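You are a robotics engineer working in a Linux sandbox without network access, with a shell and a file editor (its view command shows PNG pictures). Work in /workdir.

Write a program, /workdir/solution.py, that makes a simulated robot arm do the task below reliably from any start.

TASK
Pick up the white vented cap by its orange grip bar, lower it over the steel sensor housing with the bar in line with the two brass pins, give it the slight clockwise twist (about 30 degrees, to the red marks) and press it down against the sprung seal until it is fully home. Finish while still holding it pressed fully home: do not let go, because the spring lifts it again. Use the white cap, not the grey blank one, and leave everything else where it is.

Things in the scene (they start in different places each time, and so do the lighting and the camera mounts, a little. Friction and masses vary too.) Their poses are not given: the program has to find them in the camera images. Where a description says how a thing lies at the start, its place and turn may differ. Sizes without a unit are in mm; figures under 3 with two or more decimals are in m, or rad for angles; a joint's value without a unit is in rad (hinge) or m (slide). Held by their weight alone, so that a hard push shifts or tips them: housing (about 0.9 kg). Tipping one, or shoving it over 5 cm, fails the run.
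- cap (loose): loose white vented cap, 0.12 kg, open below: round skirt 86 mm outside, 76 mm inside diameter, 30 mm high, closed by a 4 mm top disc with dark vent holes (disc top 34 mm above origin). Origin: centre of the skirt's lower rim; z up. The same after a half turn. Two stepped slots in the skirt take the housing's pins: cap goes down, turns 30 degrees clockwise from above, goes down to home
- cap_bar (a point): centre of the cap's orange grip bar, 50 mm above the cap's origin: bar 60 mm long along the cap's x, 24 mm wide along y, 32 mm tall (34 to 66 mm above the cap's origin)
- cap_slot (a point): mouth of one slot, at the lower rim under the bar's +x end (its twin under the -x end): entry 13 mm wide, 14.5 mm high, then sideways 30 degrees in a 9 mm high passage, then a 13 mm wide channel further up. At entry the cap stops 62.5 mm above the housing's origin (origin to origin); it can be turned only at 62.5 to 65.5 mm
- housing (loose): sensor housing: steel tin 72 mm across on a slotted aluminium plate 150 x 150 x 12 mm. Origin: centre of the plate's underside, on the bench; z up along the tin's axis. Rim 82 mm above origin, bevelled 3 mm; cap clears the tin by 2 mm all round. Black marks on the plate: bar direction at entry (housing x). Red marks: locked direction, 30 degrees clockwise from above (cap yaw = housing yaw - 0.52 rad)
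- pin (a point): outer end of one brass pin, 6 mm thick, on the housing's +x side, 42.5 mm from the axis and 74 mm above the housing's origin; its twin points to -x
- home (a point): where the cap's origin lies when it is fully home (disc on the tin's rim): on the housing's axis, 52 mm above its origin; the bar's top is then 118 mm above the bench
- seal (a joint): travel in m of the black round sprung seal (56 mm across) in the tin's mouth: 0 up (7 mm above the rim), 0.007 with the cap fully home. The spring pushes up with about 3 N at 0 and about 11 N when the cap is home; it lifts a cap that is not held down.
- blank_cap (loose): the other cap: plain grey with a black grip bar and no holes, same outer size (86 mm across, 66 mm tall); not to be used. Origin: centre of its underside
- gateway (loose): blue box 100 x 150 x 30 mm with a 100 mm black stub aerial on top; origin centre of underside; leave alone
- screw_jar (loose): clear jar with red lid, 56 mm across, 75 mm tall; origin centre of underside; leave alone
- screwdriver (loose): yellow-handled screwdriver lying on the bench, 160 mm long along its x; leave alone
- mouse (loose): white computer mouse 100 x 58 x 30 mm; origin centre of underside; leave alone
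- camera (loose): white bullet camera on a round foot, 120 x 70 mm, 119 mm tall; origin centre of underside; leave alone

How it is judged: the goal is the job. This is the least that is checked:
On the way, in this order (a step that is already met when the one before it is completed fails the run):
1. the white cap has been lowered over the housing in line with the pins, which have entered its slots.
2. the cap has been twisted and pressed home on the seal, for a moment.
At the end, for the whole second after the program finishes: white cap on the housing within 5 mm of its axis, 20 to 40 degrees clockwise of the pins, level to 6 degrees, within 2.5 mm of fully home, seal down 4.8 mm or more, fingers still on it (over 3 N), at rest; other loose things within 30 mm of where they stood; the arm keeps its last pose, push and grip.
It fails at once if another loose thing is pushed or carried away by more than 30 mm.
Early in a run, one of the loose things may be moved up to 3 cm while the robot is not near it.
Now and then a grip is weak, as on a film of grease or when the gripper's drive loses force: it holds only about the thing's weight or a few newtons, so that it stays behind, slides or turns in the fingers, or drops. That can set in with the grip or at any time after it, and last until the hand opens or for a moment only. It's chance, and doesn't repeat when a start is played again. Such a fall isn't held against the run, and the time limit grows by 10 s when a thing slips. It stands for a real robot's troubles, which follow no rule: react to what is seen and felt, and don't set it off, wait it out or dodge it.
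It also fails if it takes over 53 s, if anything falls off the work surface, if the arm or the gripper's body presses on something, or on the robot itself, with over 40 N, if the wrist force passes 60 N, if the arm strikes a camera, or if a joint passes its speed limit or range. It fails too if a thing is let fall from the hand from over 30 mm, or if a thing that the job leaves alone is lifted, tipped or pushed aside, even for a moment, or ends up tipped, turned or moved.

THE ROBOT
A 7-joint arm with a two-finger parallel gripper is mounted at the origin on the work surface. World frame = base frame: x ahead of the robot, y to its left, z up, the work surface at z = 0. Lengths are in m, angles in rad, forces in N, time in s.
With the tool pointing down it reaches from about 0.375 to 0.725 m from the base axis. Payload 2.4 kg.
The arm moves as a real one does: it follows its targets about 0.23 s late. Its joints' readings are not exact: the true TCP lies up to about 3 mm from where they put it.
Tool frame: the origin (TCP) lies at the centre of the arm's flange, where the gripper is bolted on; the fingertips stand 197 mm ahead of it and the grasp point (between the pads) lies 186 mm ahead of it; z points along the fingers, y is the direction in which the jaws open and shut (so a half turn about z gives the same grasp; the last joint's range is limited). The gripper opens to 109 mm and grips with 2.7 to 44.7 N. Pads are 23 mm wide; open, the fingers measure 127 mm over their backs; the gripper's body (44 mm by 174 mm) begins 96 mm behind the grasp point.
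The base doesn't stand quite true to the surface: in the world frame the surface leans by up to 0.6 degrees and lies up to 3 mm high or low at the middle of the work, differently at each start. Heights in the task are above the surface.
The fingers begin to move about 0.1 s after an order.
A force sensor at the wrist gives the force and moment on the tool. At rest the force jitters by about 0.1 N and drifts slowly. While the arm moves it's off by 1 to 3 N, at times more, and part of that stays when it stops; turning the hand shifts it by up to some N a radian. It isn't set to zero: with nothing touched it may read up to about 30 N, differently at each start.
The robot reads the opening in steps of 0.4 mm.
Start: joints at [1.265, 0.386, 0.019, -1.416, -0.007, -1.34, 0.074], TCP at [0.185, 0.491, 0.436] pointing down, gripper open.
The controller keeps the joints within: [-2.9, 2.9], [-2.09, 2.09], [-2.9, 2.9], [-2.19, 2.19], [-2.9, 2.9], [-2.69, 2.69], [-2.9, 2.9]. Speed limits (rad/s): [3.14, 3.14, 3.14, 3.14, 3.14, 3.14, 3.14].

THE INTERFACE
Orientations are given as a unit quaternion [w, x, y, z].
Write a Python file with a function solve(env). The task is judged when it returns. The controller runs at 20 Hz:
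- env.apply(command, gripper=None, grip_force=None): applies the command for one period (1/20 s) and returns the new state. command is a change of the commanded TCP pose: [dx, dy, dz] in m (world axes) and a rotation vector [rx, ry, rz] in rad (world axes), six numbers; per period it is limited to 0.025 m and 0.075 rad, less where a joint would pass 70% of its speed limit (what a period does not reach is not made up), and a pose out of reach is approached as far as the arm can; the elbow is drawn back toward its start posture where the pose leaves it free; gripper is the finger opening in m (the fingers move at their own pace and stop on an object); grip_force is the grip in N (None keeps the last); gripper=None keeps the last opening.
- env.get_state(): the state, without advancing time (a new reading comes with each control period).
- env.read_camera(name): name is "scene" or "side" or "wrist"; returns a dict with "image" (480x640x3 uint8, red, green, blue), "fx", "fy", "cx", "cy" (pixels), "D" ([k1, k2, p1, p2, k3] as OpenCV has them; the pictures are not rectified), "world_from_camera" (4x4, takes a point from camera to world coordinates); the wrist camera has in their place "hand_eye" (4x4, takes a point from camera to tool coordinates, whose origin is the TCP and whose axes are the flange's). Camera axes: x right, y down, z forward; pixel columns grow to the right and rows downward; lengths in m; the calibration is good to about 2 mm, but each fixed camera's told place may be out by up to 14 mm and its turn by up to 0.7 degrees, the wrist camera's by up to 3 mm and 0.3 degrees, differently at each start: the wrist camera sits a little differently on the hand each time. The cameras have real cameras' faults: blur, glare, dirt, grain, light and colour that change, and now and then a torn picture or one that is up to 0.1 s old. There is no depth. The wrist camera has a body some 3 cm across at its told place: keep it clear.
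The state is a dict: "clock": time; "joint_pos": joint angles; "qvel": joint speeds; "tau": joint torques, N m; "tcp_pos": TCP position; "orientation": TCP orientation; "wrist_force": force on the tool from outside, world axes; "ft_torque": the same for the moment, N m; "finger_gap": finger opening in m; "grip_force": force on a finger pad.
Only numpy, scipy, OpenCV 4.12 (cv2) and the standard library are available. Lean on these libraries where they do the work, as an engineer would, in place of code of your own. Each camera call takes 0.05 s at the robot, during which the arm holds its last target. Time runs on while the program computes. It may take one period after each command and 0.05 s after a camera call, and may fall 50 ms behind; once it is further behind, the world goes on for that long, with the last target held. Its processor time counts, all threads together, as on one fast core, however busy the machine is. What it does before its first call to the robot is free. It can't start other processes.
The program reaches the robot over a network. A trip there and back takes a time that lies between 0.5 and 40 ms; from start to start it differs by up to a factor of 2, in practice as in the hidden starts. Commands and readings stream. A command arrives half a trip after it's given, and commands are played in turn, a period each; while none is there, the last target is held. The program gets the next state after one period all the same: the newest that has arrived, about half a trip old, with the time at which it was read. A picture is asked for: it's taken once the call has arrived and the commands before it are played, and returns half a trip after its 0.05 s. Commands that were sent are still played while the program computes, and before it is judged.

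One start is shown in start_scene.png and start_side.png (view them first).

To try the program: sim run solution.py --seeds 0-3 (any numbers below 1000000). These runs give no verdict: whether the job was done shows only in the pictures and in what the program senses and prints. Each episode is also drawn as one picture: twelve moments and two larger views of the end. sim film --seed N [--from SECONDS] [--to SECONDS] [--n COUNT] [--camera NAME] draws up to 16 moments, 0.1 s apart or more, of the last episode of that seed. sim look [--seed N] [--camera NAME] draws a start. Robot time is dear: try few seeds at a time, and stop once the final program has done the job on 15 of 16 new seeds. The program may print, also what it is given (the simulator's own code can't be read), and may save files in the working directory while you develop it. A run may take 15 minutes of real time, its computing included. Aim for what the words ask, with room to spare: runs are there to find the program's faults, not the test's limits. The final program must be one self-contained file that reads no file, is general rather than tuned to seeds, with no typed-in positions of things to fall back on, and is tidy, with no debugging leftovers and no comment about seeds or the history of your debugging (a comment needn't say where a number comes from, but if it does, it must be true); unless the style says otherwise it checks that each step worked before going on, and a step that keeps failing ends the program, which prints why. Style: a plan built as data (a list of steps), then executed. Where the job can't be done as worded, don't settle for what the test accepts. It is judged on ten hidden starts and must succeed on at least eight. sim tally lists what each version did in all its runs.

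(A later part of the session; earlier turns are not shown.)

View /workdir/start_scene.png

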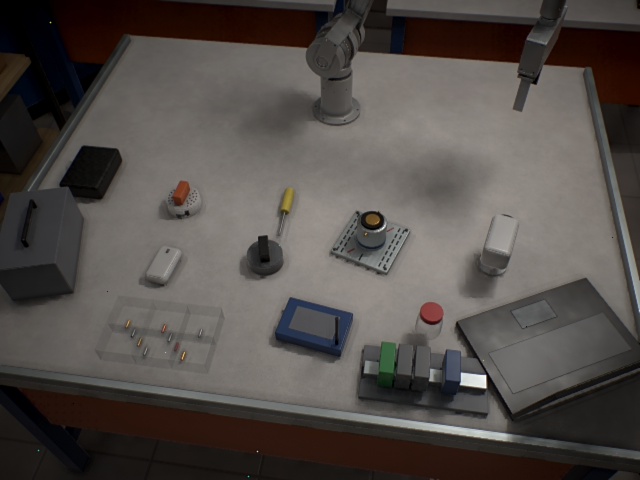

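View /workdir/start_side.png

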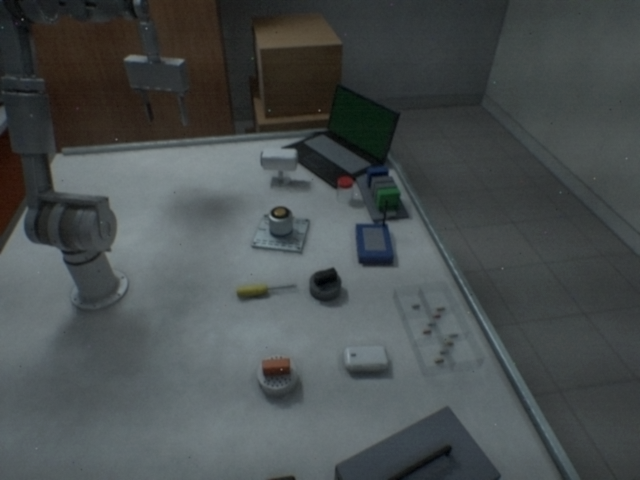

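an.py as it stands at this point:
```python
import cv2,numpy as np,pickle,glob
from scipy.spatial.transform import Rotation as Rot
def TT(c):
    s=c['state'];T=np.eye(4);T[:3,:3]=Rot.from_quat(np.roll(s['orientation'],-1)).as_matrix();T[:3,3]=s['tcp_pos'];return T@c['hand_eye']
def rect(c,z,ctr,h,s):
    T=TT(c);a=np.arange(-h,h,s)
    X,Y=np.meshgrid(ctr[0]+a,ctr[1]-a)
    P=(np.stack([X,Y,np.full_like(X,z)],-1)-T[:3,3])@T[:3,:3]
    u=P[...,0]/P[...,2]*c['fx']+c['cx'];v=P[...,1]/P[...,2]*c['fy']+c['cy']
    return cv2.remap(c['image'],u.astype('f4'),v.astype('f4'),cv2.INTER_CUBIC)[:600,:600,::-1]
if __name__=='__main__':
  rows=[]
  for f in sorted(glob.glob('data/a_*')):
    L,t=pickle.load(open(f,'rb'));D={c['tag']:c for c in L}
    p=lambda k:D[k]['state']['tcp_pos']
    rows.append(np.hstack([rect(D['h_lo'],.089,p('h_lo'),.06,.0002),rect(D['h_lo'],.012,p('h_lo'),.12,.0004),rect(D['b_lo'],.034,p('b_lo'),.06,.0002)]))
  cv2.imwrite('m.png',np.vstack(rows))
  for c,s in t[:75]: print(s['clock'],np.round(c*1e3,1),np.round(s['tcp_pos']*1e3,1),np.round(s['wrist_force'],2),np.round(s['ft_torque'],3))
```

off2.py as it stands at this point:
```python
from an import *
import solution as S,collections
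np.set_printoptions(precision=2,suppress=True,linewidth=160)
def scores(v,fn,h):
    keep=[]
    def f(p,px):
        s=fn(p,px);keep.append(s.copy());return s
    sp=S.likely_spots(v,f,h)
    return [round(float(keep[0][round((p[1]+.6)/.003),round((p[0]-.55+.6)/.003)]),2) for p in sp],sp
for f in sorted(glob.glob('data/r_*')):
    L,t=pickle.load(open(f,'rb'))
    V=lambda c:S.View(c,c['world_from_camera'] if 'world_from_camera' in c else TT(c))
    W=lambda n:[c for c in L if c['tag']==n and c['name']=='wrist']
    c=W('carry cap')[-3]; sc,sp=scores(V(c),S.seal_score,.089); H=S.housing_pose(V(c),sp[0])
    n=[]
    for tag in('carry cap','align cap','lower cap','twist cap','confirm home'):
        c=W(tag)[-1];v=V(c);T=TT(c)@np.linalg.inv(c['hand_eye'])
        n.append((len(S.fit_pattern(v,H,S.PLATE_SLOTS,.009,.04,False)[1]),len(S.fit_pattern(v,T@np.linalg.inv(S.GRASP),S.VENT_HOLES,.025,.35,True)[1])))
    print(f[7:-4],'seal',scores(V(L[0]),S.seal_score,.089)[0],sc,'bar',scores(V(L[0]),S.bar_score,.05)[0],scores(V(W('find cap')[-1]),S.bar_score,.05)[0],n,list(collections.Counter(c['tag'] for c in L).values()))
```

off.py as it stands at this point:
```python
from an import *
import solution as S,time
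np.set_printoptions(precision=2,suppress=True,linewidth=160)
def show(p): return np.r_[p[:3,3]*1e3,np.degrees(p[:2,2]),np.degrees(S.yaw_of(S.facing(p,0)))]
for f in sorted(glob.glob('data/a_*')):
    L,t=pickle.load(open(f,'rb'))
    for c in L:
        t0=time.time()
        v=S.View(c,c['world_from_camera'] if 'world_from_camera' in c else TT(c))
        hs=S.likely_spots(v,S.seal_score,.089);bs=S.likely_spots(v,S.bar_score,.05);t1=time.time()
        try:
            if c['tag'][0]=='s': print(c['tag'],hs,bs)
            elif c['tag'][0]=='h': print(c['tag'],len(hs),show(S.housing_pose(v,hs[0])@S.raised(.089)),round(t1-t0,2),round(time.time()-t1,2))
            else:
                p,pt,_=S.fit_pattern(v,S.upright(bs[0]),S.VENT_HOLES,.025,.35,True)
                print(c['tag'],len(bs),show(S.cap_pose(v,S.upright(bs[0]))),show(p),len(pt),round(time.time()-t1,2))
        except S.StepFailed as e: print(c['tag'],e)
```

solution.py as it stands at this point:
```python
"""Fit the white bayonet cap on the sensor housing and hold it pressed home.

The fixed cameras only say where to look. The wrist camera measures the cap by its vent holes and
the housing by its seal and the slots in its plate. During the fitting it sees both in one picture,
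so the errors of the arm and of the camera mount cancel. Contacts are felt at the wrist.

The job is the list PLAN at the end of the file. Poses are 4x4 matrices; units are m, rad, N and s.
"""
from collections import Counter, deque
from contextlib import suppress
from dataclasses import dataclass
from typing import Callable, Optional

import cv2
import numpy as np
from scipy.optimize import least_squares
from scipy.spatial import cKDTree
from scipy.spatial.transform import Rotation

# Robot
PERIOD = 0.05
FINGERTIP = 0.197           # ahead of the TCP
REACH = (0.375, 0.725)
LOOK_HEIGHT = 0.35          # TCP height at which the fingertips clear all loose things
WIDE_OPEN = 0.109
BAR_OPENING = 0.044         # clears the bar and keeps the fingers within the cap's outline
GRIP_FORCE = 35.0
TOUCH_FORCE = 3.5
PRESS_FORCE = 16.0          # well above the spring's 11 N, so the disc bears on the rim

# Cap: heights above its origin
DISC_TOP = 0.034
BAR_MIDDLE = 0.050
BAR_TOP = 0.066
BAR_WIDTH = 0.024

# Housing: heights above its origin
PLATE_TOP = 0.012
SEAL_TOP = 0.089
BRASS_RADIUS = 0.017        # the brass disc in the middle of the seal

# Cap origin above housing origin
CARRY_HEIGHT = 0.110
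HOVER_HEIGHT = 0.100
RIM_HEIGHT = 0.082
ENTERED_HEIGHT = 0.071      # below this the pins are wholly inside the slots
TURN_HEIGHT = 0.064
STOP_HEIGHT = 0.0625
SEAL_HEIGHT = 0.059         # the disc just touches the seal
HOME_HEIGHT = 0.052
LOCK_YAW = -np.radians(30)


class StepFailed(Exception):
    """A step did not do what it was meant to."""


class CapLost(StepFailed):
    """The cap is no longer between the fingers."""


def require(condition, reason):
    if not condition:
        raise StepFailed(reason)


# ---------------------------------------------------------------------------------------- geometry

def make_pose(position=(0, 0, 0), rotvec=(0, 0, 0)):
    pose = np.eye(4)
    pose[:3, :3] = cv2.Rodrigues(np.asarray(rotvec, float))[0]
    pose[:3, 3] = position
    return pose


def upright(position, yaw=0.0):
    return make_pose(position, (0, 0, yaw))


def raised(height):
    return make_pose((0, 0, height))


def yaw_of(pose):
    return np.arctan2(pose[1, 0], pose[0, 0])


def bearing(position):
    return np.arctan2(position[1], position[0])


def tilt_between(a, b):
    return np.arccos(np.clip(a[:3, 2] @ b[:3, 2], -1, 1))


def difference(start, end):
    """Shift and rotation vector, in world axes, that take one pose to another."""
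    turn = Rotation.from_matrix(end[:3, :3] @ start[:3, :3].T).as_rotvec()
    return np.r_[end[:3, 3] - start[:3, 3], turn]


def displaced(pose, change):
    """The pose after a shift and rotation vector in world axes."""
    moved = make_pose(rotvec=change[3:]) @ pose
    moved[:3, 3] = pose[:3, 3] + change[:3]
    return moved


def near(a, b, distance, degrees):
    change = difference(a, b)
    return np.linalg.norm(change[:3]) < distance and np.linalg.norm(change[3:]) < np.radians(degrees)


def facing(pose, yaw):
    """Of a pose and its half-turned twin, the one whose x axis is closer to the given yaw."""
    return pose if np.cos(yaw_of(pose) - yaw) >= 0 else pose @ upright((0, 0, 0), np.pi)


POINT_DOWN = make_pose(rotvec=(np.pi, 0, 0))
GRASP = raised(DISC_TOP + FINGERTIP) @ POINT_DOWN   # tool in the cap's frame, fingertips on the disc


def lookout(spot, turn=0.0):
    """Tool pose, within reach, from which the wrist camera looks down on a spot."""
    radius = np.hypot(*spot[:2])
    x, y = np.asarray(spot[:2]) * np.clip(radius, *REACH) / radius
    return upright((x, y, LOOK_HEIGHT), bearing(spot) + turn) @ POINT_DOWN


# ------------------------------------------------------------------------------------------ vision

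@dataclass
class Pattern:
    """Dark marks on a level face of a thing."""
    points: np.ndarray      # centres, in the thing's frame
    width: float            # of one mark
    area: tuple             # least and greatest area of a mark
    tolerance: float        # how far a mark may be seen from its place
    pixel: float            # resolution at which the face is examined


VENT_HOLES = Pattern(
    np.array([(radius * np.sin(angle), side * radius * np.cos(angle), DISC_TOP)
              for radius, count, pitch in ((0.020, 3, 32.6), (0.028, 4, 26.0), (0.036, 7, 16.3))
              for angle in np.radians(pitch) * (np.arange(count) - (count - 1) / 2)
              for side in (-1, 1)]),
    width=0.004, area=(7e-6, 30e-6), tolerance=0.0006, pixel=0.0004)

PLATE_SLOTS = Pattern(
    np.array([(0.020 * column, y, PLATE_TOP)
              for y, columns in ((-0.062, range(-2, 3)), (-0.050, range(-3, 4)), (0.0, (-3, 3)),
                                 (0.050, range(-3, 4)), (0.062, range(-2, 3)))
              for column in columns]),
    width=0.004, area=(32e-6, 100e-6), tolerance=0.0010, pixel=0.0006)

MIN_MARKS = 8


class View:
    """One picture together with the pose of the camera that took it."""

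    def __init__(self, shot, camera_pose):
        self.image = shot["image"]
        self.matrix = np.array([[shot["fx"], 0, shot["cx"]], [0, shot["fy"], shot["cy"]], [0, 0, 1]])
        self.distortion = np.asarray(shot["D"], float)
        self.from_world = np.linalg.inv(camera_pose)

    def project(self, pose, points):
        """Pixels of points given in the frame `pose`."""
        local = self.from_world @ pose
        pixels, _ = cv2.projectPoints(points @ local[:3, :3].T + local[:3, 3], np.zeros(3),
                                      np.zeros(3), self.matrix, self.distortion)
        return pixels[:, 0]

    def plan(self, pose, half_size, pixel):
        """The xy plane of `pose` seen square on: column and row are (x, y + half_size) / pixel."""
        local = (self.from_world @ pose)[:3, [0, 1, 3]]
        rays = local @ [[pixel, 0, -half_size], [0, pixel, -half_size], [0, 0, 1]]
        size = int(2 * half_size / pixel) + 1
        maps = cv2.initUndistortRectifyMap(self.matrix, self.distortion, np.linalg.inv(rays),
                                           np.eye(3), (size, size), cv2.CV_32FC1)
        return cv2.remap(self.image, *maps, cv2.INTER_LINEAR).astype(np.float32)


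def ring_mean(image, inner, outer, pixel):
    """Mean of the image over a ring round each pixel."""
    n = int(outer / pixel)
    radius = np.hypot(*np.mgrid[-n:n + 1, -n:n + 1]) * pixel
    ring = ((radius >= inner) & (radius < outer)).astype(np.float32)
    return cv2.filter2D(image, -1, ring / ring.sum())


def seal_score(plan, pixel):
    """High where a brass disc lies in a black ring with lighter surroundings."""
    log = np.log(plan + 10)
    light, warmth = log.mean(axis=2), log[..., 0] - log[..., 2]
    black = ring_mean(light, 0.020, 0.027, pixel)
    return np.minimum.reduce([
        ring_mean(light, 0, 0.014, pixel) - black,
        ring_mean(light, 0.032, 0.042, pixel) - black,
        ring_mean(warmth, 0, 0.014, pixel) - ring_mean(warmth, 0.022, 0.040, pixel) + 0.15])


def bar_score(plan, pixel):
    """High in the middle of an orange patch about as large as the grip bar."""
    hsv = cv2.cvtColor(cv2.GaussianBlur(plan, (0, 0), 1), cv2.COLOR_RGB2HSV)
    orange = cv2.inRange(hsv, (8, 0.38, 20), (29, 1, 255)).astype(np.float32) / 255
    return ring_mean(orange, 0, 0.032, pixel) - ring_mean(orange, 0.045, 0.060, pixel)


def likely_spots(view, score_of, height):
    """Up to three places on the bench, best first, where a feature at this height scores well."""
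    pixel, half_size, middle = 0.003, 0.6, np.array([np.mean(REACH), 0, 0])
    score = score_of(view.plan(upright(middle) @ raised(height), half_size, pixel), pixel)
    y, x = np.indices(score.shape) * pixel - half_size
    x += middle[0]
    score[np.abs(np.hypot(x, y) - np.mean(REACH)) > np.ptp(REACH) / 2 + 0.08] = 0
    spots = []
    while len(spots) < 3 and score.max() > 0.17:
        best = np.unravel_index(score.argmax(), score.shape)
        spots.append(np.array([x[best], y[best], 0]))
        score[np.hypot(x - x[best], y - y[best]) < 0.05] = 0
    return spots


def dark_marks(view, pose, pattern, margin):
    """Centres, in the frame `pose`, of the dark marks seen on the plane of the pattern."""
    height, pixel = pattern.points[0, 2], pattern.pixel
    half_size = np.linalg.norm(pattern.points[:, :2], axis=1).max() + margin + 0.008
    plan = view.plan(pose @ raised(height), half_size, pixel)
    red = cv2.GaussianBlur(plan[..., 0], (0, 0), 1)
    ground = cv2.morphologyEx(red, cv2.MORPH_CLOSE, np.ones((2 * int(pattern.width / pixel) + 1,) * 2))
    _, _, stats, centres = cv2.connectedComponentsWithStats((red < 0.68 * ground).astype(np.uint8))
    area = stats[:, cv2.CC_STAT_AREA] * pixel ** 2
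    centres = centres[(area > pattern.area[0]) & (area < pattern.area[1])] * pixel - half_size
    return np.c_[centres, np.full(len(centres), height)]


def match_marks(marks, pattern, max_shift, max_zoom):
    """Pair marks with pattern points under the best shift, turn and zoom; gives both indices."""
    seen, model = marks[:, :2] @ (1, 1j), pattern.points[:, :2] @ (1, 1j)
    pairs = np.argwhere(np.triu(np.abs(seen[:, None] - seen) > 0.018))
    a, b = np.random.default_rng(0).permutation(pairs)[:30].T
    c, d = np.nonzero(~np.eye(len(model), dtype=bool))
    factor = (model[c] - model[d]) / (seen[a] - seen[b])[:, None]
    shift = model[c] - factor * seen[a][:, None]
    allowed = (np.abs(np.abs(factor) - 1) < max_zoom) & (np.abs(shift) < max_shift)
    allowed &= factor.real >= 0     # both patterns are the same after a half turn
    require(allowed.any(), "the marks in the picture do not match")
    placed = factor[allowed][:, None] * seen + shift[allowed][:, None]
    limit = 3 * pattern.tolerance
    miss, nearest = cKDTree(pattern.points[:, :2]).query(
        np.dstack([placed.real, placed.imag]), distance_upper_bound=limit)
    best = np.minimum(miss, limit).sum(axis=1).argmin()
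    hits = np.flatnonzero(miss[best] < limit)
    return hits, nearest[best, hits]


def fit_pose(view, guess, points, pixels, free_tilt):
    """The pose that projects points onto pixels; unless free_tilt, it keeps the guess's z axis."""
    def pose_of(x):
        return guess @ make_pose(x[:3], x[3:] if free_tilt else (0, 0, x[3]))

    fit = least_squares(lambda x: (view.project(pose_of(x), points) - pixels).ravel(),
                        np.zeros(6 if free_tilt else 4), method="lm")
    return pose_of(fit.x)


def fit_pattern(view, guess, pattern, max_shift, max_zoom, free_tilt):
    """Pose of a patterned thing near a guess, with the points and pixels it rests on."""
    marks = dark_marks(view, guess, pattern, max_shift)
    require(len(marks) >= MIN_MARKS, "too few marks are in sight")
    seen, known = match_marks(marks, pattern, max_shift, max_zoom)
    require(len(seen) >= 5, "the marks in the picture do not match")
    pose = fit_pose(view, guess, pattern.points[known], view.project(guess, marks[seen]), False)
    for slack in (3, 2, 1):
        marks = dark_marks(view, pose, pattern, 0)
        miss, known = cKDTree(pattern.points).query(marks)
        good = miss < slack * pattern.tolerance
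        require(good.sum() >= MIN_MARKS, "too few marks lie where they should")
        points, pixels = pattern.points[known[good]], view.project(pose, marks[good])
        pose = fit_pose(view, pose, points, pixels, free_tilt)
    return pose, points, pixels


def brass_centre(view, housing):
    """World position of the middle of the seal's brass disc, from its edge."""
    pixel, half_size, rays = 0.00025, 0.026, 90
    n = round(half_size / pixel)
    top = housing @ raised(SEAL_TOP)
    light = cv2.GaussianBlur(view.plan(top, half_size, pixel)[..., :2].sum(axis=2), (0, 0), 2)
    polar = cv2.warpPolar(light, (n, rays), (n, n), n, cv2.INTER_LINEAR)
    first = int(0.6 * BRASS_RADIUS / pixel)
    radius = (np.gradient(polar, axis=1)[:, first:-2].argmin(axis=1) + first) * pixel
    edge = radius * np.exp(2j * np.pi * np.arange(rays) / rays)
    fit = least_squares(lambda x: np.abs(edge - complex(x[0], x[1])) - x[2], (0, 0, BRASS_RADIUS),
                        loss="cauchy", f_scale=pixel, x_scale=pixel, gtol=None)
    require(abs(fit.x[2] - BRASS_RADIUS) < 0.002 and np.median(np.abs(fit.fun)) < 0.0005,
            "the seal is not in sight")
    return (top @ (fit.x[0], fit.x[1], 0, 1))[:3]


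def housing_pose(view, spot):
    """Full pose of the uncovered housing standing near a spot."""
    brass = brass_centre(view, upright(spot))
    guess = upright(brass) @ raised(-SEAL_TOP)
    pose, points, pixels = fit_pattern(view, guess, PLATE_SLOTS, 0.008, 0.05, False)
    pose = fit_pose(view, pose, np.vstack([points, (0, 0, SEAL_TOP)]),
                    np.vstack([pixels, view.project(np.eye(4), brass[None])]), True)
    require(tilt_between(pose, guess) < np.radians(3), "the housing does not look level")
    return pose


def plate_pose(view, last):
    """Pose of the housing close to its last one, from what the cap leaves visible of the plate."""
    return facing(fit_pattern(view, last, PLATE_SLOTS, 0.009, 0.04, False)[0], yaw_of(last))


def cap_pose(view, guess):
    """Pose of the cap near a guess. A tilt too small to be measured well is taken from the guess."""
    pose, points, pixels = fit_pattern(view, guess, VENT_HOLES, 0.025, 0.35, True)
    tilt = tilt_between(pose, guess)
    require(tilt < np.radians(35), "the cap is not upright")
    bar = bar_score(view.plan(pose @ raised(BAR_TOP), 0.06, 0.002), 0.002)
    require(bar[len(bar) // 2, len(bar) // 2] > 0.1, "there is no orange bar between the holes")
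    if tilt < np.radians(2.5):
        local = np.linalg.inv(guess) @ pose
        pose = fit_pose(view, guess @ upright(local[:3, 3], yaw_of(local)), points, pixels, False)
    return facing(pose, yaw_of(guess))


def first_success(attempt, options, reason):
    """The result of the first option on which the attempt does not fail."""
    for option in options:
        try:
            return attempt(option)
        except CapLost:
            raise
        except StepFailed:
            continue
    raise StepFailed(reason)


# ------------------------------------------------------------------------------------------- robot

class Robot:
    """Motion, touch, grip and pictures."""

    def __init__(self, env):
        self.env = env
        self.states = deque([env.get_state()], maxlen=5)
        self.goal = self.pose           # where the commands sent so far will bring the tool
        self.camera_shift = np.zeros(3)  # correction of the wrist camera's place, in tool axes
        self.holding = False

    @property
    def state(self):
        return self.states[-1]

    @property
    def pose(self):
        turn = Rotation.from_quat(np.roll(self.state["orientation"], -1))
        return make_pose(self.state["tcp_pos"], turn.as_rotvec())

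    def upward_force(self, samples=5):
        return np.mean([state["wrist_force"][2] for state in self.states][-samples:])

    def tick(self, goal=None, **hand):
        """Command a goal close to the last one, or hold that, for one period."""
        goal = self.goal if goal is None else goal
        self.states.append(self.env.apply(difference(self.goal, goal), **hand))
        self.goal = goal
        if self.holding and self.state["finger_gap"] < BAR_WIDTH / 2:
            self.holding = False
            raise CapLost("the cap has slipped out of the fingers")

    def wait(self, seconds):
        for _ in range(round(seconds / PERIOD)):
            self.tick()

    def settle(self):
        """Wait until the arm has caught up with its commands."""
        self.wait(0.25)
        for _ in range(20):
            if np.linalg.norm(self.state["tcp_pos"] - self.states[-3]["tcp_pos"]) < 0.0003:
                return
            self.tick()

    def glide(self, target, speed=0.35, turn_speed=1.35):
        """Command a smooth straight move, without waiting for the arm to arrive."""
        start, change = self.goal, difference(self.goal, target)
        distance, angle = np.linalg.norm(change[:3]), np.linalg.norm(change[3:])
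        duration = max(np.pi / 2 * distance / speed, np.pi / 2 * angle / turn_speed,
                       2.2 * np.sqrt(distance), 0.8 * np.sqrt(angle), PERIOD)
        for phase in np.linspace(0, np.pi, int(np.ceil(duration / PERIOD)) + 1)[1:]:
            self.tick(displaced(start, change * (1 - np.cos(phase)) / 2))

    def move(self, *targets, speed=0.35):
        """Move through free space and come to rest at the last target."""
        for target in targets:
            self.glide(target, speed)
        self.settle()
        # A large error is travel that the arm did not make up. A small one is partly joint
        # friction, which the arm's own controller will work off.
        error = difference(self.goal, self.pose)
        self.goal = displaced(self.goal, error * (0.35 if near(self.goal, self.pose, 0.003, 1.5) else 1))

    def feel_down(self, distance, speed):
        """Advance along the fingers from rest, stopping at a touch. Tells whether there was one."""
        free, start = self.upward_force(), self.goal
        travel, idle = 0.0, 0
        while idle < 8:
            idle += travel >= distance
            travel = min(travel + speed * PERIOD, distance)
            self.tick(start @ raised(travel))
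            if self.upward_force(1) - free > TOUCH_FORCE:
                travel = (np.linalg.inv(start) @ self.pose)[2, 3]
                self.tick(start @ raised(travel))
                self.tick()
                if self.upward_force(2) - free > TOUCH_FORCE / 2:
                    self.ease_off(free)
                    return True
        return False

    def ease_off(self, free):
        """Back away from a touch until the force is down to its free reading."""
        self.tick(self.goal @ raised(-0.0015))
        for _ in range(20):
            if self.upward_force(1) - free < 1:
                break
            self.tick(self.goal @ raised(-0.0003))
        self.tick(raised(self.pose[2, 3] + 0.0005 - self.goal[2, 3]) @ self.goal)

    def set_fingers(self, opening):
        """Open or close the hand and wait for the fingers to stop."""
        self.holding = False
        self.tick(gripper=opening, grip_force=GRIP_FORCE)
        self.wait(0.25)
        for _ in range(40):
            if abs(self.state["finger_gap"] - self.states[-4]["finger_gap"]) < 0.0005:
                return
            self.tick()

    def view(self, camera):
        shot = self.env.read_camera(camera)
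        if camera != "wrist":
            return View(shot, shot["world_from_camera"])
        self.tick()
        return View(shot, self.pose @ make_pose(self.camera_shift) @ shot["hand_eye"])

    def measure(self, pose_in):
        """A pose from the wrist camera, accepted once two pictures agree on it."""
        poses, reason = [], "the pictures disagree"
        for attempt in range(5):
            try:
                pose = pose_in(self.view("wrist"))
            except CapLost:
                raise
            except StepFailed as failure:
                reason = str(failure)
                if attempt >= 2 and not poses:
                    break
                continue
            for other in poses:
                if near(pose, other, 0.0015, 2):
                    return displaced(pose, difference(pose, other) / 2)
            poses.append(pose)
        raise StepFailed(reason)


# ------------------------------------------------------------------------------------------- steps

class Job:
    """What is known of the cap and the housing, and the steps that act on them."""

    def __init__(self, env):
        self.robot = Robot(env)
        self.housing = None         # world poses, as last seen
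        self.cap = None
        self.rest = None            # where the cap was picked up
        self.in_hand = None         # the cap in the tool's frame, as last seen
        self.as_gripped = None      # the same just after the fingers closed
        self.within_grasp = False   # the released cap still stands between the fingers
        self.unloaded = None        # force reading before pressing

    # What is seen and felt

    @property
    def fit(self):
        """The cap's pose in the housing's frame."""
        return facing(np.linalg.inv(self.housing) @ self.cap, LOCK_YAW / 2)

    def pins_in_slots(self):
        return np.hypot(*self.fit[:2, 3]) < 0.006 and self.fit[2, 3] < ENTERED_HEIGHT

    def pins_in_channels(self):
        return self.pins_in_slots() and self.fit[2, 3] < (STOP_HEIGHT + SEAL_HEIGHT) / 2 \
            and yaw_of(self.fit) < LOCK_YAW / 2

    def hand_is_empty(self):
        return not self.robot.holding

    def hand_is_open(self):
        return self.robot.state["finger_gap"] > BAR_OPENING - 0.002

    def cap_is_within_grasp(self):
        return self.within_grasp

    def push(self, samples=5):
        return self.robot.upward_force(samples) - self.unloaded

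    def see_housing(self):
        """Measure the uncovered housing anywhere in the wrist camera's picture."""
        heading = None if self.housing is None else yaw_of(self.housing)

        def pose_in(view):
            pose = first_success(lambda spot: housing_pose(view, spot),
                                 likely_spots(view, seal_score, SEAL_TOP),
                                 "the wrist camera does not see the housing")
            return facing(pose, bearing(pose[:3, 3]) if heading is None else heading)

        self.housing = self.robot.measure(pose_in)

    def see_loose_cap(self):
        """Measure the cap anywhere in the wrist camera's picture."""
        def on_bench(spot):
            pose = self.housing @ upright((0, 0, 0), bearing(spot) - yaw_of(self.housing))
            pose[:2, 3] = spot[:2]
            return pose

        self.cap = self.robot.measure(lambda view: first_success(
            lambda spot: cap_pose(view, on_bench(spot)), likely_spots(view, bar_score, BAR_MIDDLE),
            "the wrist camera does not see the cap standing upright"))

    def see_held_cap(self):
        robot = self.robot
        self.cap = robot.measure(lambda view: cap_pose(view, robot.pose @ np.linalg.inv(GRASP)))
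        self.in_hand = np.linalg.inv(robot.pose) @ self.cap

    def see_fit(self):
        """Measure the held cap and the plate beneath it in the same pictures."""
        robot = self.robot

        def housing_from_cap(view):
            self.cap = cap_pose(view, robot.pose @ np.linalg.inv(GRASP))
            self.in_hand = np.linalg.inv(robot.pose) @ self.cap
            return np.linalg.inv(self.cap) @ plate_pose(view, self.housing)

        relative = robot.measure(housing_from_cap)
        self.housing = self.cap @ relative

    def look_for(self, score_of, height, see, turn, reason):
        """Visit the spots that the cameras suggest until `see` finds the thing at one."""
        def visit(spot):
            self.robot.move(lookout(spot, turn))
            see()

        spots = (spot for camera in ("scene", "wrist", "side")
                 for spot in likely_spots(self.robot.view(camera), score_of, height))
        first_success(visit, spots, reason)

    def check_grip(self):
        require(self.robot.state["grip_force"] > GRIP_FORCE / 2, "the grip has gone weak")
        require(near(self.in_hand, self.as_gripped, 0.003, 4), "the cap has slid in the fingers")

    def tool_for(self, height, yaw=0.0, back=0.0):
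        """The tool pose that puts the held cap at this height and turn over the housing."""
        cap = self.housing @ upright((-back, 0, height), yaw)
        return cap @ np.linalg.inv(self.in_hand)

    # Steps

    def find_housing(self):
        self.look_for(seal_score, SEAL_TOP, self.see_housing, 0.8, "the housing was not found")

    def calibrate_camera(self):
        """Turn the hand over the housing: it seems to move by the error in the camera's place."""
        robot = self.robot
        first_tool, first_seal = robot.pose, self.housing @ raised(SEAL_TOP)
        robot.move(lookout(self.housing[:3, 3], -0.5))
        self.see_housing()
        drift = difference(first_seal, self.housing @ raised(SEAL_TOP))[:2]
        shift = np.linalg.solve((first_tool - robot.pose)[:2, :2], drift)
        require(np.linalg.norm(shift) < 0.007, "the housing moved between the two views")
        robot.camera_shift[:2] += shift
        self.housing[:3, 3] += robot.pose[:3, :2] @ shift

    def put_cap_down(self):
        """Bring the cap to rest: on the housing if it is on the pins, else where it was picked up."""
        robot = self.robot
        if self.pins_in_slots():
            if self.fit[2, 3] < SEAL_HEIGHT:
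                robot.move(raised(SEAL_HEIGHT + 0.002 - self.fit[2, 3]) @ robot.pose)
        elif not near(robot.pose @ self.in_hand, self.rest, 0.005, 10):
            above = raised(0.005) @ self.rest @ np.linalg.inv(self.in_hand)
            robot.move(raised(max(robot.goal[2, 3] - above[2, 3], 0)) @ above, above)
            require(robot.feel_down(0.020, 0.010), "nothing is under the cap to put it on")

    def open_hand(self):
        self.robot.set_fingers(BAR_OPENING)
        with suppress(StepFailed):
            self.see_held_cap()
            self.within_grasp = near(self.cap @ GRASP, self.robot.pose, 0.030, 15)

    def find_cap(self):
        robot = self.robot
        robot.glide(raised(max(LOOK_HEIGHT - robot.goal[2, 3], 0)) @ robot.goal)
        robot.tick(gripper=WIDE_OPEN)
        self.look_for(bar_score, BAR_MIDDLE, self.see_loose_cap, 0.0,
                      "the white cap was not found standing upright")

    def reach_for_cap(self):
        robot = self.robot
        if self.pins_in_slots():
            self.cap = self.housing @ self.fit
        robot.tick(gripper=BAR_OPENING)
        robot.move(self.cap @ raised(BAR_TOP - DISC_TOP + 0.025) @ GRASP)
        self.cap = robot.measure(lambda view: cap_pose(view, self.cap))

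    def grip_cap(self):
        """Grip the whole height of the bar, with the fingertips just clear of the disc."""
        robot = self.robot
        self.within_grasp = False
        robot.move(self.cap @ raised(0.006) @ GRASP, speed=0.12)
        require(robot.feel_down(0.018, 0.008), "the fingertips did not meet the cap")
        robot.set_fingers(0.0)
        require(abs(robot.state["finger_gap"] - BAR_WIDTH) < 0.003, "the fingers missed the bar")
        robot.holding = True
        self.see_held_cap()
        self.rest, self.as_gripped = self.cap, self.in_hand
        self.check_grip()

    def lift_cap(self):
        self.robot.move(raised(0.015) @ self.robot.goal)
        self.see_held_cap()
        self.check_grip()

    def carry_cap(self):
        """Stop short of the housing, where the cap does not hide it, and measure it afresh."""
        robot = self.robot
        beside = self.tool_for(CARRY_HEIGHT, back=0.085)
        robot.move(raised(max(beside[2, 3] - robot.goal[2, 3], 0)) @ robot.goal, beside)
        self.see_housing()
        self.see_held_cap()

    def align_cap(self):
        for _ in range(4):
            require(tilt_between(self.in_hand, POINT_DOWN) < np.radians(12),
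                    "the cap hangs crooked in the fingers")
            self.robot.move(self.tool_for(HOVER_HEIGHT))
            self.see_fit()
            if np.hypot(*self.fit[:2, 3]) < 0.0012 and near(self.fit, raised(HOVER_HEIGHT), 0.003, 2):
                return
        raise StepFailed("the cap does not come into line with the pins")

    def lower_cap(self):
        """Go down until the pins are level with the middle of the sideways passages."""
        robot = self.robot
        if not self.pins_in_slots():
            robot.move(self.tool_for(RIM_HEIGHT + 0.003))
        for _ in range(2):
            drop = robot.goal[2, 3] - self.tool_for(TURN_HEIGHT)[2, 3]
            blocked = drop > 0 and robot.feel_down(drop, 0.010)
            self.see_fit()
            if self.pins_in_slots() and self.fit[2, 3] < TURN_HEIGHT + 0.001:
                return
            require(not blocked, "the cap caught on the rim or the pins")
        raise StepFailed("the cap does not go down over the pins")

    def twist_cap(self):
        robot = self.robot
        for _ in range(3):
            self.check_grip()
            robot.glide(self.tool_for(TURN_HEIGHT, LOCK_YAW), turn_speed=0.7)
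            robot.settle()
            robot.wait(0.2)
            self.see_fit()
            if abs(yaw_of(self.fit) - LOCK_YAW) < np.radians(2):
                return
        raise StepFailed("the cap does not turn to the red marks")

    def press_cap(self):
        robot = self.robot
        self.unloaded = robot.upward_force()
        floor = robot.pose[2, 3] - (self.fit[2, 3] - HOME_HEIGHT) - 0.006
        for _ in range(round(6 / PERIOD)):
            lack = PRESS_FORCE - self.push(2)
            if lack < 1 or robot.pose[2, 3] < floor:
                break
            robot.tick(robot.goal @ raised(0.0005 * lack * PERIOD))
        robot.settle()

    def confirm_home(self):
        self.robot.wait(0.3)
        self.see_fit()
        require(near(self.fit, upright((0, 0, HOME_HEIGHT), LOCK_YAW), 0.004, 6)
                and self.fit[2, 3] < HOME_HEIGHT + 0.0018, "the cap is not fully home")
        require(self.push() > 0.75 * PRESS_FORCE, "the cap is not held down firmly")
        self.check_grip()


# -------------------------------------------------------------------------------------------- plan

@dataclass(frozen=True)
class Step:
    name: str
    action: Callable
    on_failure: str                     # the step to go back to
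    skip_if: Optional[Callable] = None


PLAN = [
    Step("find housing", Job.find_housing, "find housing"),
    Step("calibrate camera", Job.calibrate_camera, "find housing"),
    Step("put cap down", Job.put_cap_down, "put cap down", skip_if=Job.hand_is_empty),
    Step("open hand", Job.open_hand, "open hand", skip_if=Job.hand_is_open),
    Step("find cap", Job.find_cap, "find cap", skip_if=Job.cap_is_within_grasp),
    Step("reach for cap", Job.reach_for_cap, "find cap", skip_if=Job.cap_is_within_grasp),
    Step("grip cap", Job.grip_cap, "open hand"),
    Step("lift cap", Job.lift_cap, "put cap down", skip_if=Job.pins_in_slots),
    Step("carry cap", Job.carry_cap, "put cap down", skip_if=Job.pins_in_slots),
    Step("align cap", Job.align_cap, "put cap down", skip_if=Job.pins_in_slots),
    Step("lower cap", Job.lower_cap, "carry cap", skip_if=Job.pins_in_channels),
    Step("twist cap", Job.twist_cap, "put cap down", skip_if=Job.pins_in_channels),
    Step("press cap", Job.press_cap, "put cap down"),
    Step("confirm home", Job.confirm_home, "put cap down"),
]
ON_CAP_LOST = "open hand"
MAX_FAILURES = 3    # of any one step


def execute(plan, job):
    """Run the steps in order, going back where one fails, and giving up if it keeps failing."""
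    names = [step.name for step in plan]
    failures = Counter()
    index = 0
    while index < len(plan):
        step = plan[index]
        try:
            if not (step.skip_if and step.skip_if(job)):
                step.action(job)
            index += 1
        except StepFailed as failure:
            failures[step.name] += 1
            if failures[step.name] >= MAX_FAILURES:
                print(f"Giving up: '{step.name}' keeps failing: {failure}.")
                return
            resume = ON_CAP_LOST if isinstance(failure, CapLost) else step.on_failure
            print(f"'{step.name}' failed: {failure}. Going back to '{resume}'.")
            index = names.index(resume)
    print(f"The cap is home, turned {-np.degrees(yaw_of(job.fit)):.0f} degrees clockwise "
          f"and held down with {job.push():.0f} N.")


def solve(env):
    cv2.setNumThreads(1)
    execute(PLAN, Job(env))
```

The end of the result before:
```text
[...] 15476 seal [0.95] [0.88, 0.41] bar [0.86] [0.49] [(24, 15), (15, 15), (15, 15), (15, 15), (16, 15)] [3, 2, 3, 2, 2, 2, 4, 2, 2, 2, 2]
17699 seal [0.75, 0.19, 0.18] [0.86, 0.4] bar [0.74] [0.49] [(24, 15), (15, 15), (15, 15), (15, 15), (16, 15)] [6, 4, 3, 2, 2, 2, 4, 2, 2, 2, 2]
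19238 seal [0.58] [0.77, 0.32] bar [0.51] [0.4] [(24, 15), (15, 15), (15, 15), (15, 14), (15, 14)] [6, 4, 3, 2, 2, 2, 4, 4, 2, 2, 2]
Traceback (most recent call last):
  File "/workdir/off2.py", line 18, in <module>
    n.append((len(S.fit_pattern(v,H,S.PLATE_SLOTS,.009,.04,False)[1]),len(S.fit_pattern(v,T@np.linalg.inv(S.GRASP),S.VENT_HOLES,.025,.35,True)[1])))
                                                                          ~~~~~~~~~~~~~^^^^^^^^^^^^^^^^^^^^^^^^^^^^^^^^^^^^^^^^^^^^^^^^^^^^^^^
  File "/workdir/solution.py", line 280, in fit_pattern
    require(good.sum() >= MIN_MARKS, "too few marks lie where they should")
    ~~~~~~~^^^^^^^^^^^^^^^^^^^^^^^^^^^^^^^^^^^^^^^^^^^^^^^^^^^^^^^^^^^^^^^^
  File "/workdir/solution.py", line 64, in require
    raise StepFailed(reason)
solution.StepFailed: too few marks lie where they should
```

```bash
cd /workdir; cat > off3.py <<'E'
from an import *
import solution as S,collections,time
tiles=[];T0=[]
for f in sorted(glob.glob('data/r_*')):
    L,t=pickle.load(open(f,'rb'));ns=[];worst=(99,None);H=None;ms=[]
    for c in L:
        if c['name']!='wrist' or abs(c['state']['finger_gap']-.024)>.003: continue
        v=S.View(c,TT(c));G=TT(c)@np.linalg.inv(c['hand_eye'])@np.linalg.inv(S.GRASP)
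        t0=time.time()
        try:n=len(S.fit_pattern(v,G,S.VENT_HOLES,.025,.35,True)[1])
        except S.StepFailed:n=0
        T0.append(time.time()-t0)
        ns.append(n)
        if c['tag']=='carry cap':
            try:H=S.housing_pose(v,S.likely_spots(v,S.seal_score,.089)[0])
            except S.StepFailed as e: ms.append(str(e))
        elif H is not None and c['tag'][:4] in('alig','lowe','twis','conf'):
            try:ms.append(len(S.fit_pattern(v,H,S.PLATE_SLOTS,.009,.04,False)[1]))
            except S.StepFailed:ms.append(0)
        if n<worst[0]:
            I=np.ascontiguousarray(v.plan(G@S.raised(.034),.06,.0003)[:400,:400,::-1].astype('u1'))
            for m in S.dark_marks(v,G,S.VENT_HOLES,.025): cv2.circle(I,tuple(((m[:2]+.06)/.0003).astype(int).tolist()),10,(0,255,0))
            cv2.putText(I,f'{f[7:-4]} {n}',(5,20),0,.6,(0,255,255));worst=(n,I)
    print(f[7:-4],ns,ms);tiles.append(worst)
print(np.mean(T0))
tiles=[t[1] for t in sorted(tiles,key=lambda t:t[0])[:8]]
cv2.imwrite('m.png',np.vstack([np.hstack(tiles[:4]),np.hstack(tiles[4:])]))
E
python3 off3.py
```

View /workdir/m.png

```text
1532 [15, 15, 15, 15, 15, 15, 15, 15, 15, 15, 15, 15, 15, 15, 15, 15, 15, 15, 15, 15, 15] [15, 15, 13, 13, 15, 15, 15, 15, 15, 15, 15, 15, 15]
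15396 [9, 9, 9, 9, 9, 9, 9, 9, 10, 10, 10, 10, 0, 10, 10, 10, 10, 10, 10, 10, 10, 10, 10, 10] [14, 14, 14, 14, 15, 15, 15, 15, 15, 14, 15, 15]
15476 [15, 15, 15, 15, 15, 15, 15, 15, 15, 15, 15, 15, 15, 15, 15, 15] [15, 15, 15, 15, 15, 15, 16, 16]
17699 [15, 15, 15, 15, 15, 15, 15, 15, 15, 15, 15, 15, 15, 15, 15, 15] [15, 15, 15, 15, 15, 15, 16, 16]
19238 [15, 15, 15, 15, 15, 15, 15, 15, 15, 15, 15, 15, 15, 15, 14, 14, 14, 14] [15, 15, 15, 15, 15, 15, 15, 15, 15, 15]
23279 [15, 15, 15, 15, 15, 15, 15, 15, 15, 15, 15, 15, 15, 15, 15, 0] [15, 14, 15, 15, 16, 16, 16, 16]
28638 [15, 15, 15, 15, 15, 15, 15, 15, 15, 15, 15, 15, 15, 15, 15, 15, 15, 15] [15, 15, 15, 15, 15, 15, 16, 16]
32467 [15, 15, 15, 15, 14, 14, 14, 14, 14, 14, 14, 14, 14, 14, 15, 15, 15, 15] [15, 15, 15, 15, 15, 15, 15, 15, 16, 16]
35575 [14, 14, 14, 13, 14, 14, 14, 14, 14, 14, 15, 15, 14, 14, 14, 14] [12, 11, 11, 11, 13, 13, 14, 14]
35636 [15, 15, 15, 15, 15, 15, 15, 15, 15, 0, 15, 15, 15, 15, 15, 15] [15, 15, 15, 15, 15, 15, 16, 16]
39544 [12, 12, 12, 12, 15, 15, 15, 15, 15, 15, 16, 16, 15, 15, 15, 15, 15, 15, 15, 15] [15, 15, 16, 16, 13, 13, 15, 15, 15, 15]
44373 [15, 15, 15, 15, 15, 15, 15, 15, 15, 15, 15, 15, 15, 15, 15, 15, 15, 15, 15, 15] [15, 15, 15, 15, 16, 16, 16, 16, 16, 16]
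53667 [14, 14, 14, 14, 15, 15, 15, 15, 15, 15, 15, 15, 15, 15, 15, 15] [15, 15, 15, 15, 14, 14, 16, 16]
81147 [15, 15, 15, 15, 15, 15, 15, 15, 15, 15, 15, 15, 15, 15, 15, 15, 15, 15] [15, 15, 15, 15, 15, 15, 15, 15, 16, 16]
89685 [15, 15, 15, 15, 15, 15, 15, 15, 15, 15, 15, 15, 15, 15, 15, 15, 15, 15, 15, 15, 15, 15, 15, 15] [15, 15, 15, 15, 16, 15, 15, 15]
0.027869776267867657
```

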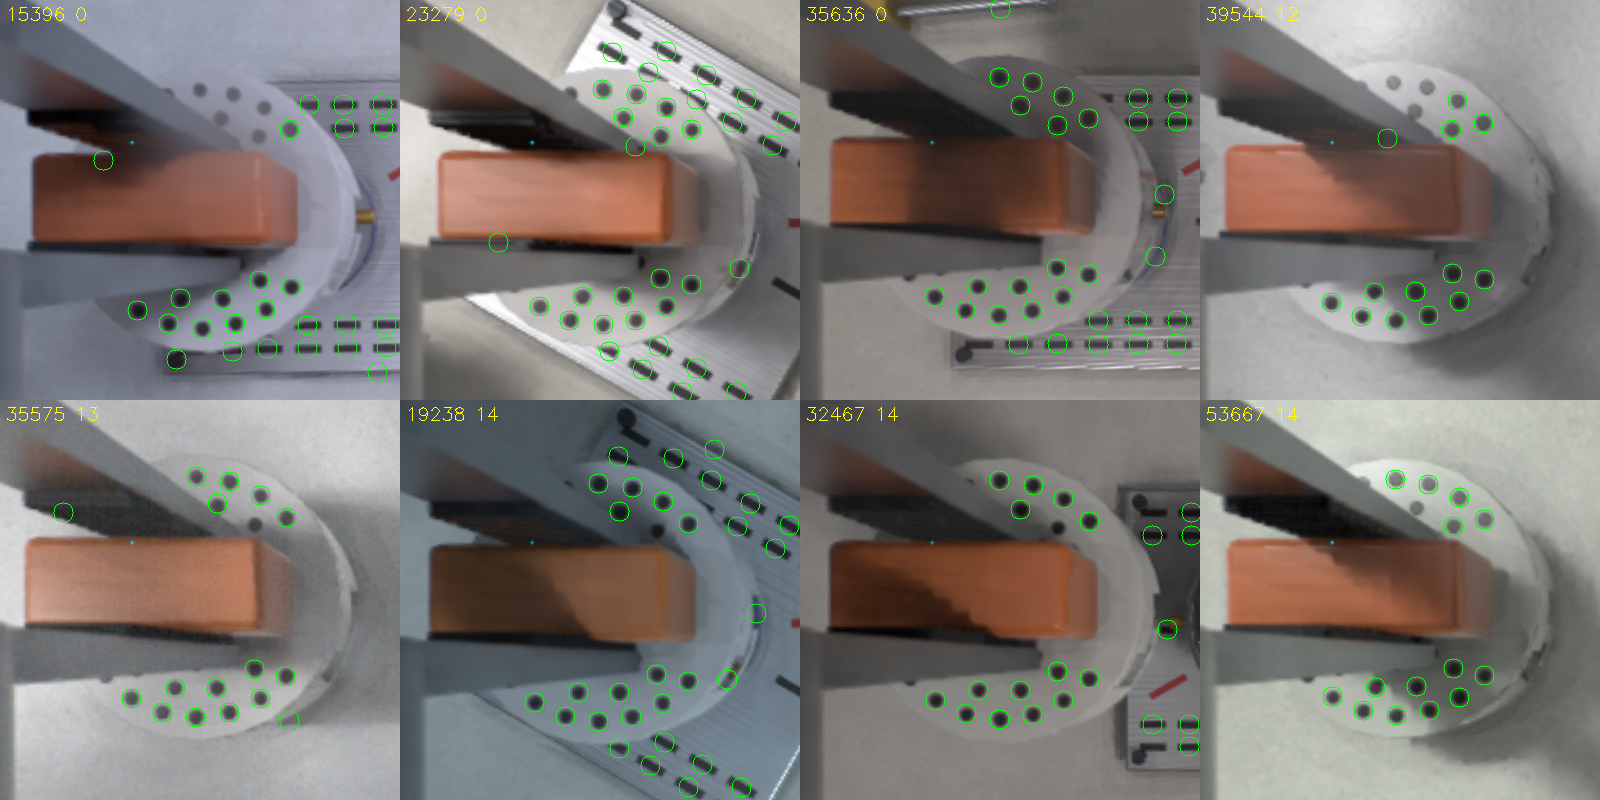

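```bash
cd /workdir; python3 - <<'E'
s=open('solution.py').read()
def rep(a,b):
    global s
    assert s.count(a)==1,a
    s=s.replace(a,b)
def between(a,b,new):
    global s
    i=s.index(a);j=s.index(b,i);s=s[:i]+new+s[j:]
rep("    tolerance: float ","    aspect: tuple           # least and greatest ratio of its length to its width\n    tolerance: float ")
rep("area=(7e-6, 30e-6), ","area=(6e-6, 30e-6), aspect=(1, 1.6), ")
rep("area=(32e-6, 100e-6), ","area=(25e-6, 100e-6), aspect=(2.2, 14), ")
between("    ground = cv2.morphologyEx","def match_marks",'''    window = np.ones((2 * int(pattern.width / pixel) + 1,) * 2)
    darkness = 1 - (red + 1) / (cv2.morphologyEx(red, cv2.MORPH_CLOSE, window) + 1)
    # Cutting at half the local contrast keeps a mark's size the same under glare and dirt.
    dark = darkness > np.maximum(cv2.dilate(darkness, window) / 2, 0.1)
    marks = []
    for outline in cv2.findContours(dark.astype(np.uint8), cv2.RETR_LIST, cv2.CHAIN_APPROX_NONE)[0]:
        m = cv2.moments(outline)
        if pattern.area[0] < m["m00"] * pixel ** 2 < pattern.area[1]:
            across, along = np.linalg.eigvalsh([[m["mu20"], m["mu11"]], [m["mu11"], m["mu02"]]])
            if pattern.aspect[0] <= np.sqrt(along / across) < pattern.aspect[1]:
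                x, y = np.array([m["m10"], m["m01"]]) / m["m00"] * pixel - half_size
                marks.append((x, y, height))
    require(len(marks) >= MIN_MARKS, "too few marks are in sight")
    return np.array(marks)


''')
rep('''max_shift)
    require(len(marks) >= MIN_MARKS, "too few marks are in sight")
''','max_shift)\n')
rep("[:30].T","[:40].T")
rep('''        self.image = shot["image"]
''','''        self.image = shot["image"]
        grey = np.median(self.image[::8, ::8], axis=(0, 1)) + 1     # mostly the bench
        self.white_balance = (grey.mean() / grey).astype(np.float32)
''')
rep("cv2.INTER_LINEAR).astype(np.float32)","cv2.INTER_LINEAR) * self.white_balance")
rep("(8, 0.38, 20), (29, 1, 255)","(8, 0.35, 20), (30, 1, np.inf)")
rep("column and row are (x, y + half_size) / pixel.","with x along the rows and its origin in the middle.")
rep("seen square on: with","seen square on, with")
rep("PRESS_FORCE = 16.0","BUMP_FORCE = 12.0           # a rise in upward force that ends a move through free space\nPRESS_FORCE = 16.0")
rep('''        for phase in np.linspace(0, np.pi, int(np.ceil(duration / PERIOD)) + 1)[1:]:
            self.tick(displaced(start, change * (1 - np.cos(phase)) / 2))
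''','''        before = self.upward_force()
        for phase in np.linspace(0, np.pi, int(np.ceil(duration / PERIOD)) + 1)[1:]:
            self.tick(displaced(start, change * (1 - np.cos(phase)) / 2))
            if change[2] < -0.005 and self.upward_force(1) - before > BUMP_FORCE:
                self.tick(self.pose)
                self.move(raised(0.010) @ self.goal)
                raise StepFailed("something is in the way")
''')
rep("a rise in upward force that ends a move through free space","ends a descent through what should be free space")
rep("speed=0.12","speed=0.08")
rep('''            require(robot.feel_down(0.020, 0.010), "nothing is under the cap to put it on")''',
'''            depth = above[2, 3] - (self.rest @ GRASP)[2, 3] + 0.012
            require(robot.feel_down(depth, 0.010), "nothing is under the cap to put it on")''')
rep("MAX_FAILURES = 3","MAX_FAILURES = 4")
open('solution.py','w').write(s)
E
python3 off3.py; python3 off2.py | sed 's/\[(.*)\]//'; python3 off.py | grep -E "^(h|b)_(lo|r|l) "
```

```text
1532 [15, 15, 15, 15, 15, 15, 15, 15, 15, 15, 15, 15, 15, 15, 15, 15, 15, 15, 15, 15, 15] [15, 15, 14, 14, 15, 15, 15, 15, 15, 15, 15, 16, 16]
15396 [15, 15, 15, 15, 15, 15, 15, 15, 15, 15, 15, 15, 15, 15, 15, 15, 15, 15, 15, 15, 15, 15, 15, 15] [14, 14, 14, 14, 15, 15, 15, 15, 16, 15, 15, 15]
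15476 [15, 15, 15, 15, 15, 15, 15, 15, 15, 15, 15, 15, 15, 15, 15, 15] [15, 15, 15, 15, 15, 15, 16, 16]
17699 [15, 15, 15, 15, 15, 15, 15, 15, 15, 15, 15, 15, 15, 15, 15, 15] [15, 15, 15, 15, 15, 15, 16, 16]
19238 [15, 15, 15, 15, 15, 15, 15, 15, 15, 15, 15, 15, 15, 15, 14, 14, 14, 14] [15, 15, 15, 15, 15, 15, 15, 15, 16, 16]
23279 [15, 15, 15, 15, 15, 15, 15, 15, 15, 15, 15, 15, 15, 15, 15, 15] [14, 14, 15, 14, 16, 16, 16, 16]
28638 [15, 15, 14, 15, 14, 14, 14, 14, 15, 15, 15, 15, 14, 14, 15, 15, 15, 15] [15, 15, 15, 15, 15, 15, 16, 16]
32467 [15, 15, 15, 15, 14, 14, 14, 14, 14, 14, 14, 14, 14, 14, 15, 15, 15, 15] [15, 15, 15, 15, 15, 15, 15, 15, 16, 16]
35575 [14, 14, 14, 14, 14, 14, 14, 14, 14, 14, 14, 15, 15, 15, 14, 14] [15, 15, 15, 15, 15, 15, 16, 16]
35636 [15, 15, 15, 15, 15, 15, 15, 15, 15, 15, 15, 15, 15, 15, 15, 15] [15, 15, 15, 15, 15, 16, 16, 16]
39544 [15, 15, 15, 15, 15, 15, 15, 15, 15, 15, 16, 16, 15, 15, 15, 15, 15, 15, 15, 15] [15, 15, 16, 16, 13, 13, 15, 15, 15, 15]
44373 [15, 15, 15, 15, 15, 15, 15, 15, 15, 15, 15, 15, 15, 15, 15, 15, 15, 15, 15, 15] [15, 15, 15, 15, 16, 16, 16, 16, 16, 16]
53667 [15, 15, 15, 15, 15, 15, 15, 15, 15, 15, 15, 15, 15, 15, 15, 15] [15, 15, 15, 15, 15, 15, 16, 16]
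81147 [15, 15, 15, 15, 15, 15, 15, 15, 15, 15, 15, 15, 15, 15, 15, 15, 15, 15] [15, 15, 15, 15, 15, 15, 15, 15, 16, 16]
89685 [15, 15, 15, 15, 15, 15, 15, 15, 15, 15, 15, 15, 15, 15, 15, 15, 15, 15, 15, 15, 15, 15, 15, 15] [15, 15, 15, 15, 15, 15, 15, 15]
0.03577624503455868
1532 seal [0.8, 0.23] [0.86, 0.23] bar [0.45] [0.46]  [3, 2, 3, 2, 2, 2, 4, 6, 3, 2, 2]
15396 seal [0.76] [0.74, 0.19, 0.18] bar [0.72] [0.43]  [3, 2, 6, 4, 4, 4, 3, 4, 6, 2, 2, 2]
15476 seal [0.95] [0.88, 0.41] bar [0.84] [0.48]  [3, 2, 3, 2, 2, 2, 4, 2, 2, 2, 2]
17699 seal [0.75, 0.19, 0.18] [0.86, 0.4] bar [0.75] [0.51]  [6, 4, 3, 2, 2, 2, 4, 2, 2, 2, 2]
19238 seal [0.58] [0.77, 0.32] bar [0.51] [0.48]  [6, 4, 3, 2, 2, 2, 4, 4, 2, 2, 2]
23279 seal [0.86, 0.17] [0.91, 0.33] bar [0.45] [0.45]  [3, 2, 3, 2, 2, 2, 4, 2, 2, 2, 2]
28638 seal [0.32] [0.87, 0.37, 0.23] bar [0.56] [0.49, 0.18]  [3, 2, 3, 2, 4, 2, 2, 4, 2, 2, 2, 2]
32467 seal [0.67, 0.19] [0.85, 0.29] bar [0.55] [0.5]  [3, 2, 3, 4, 2, 4, 4, 2, 2, 2]
35575 seal [0.56, 0.2] [0.78, 0.22] bar [0.66] [0.3]  [3, 2, 3, 2, 2, 2, 4, 2, 2, 2, 2]
35636 seal [0.66] [0.53] bar [0.47] [0.4]  [3, 2, 3, 2, 2, 2, 4, 2, 2, 2, 2]
39544 seal [0.6] [0.82, 0.21] bar [0.4] [0.42]  [3, 2, 6, 4, 4, 2, 4, 2, 4, 2, 2, 2]
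44373 seal [0.83] [0.73, 0.24, 0.18] bar [0.46] [0.49]  [6, 4, 3, 2, 4, 2, 4, 2, 2, 2, 4, 2]
53667 seal [0.88] [0.79, 0.49, 0.19] bar [0.79] [0.45]  [3, 2, 3, 2, 2, 2, 4, 2, 2, 2, 2]
81147 seal [0.51] [0.87, 0.36] bar [0.61] [0.48]  [3, 2, 3, 2, 2, 2, 4, 4, 2, 2, 2]
89685 seal [0.89] [0.87, 0.3] bar [0.75] [0.56]  [3, 2, 6, 4, 4, 4, 8, 3, 2, 2, 2, 2]
h_lo 2 [658.13 152.45  87.34  -0.21  -0.65 -12.44] 0.07 0.04
h_l 3 [657.39 155.15  87.98  -0.18  -0.73 -12.48] 0.07 0.03
h_r 3 [655.75 150.99  88.05  -0.27  -0.63 -12.41] 0.06 0.03
b_lo 1 [ 426.72 -261.52   -5.61    0.      0.    -42.25] [ 426.9  -261.27   -5.29   -0.18   -0.4   -42.3 ] 23 0.12
b_l 1 [ 426.67 -259.41   -5.49    0.      0.    -42.35] [ 426.53 -258.51   -4.79    0.28   -1.18  -42.32] 22 0.12
b_r 1 [ 423.74 -262.96   -4.92    0.      0.    -42.2 ] [ 424.06 -262.69   -5.24   -0.62   -0.33  -42.33] 25 0.13
h_lo 2 [533.7  224.48  87.52  -0.53  -0.53   4.67] 0.08 0.04
h_l 3 [533.74 224.9   87.98  -0.39  -0.25   4.6 ] 0.06 0.03
h_r 3 [533.77 224.38  87.96  -0.62  -0.52   4.68] 0.07 0.03
b_lo 1 [542.48 -52.45  -2.69   0.     0.    35.91] [543.17 -52.04  -2.25  -0.84  -0.64  35.85] 23 0.11
b_l 1 [542.6  -52.36  -2.43   0.     0.    35.81] [543.22 -52.02  -2.11  -0.93  -0.41  35.9 ] 26 0.11
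b_r 1 [542.61 -52.52  -2.51   0.     0.    35.98] [542.98 -52.12  -2.62  -0.68  -0.61  35.92] 21 0.1
h_lo 3 [525.79 181.35  89.32   0.15  -0.28 -23.88] 0.06 0.04
h_l 3 [525.5  182.39  89.75   0.12  -0.05 -23.87] 0.06 0.04
h_r 3 [525.35 180.92  89.82   0.06  -0.29 -23.9 ] 0.06 0.04
b_lo 1 [710.35 -50.71   0.31   0.     0.   -19.66] [710.52 -50.56   0.46  -0.22  -0.28 -19.73] 25 0.11
b_l 1 [710.17 -49.84   0.43   0.     0.   -19.63] [709.99 -49.99   0.22   0.28   0.19 -19.63] 23 0.07
b_r 1 [709.6  -51.81   0.36   0.     0.   -19.65] [709.87 -51.69   0.18  -0.48  -0.08 -19.72] 21 0.07
```

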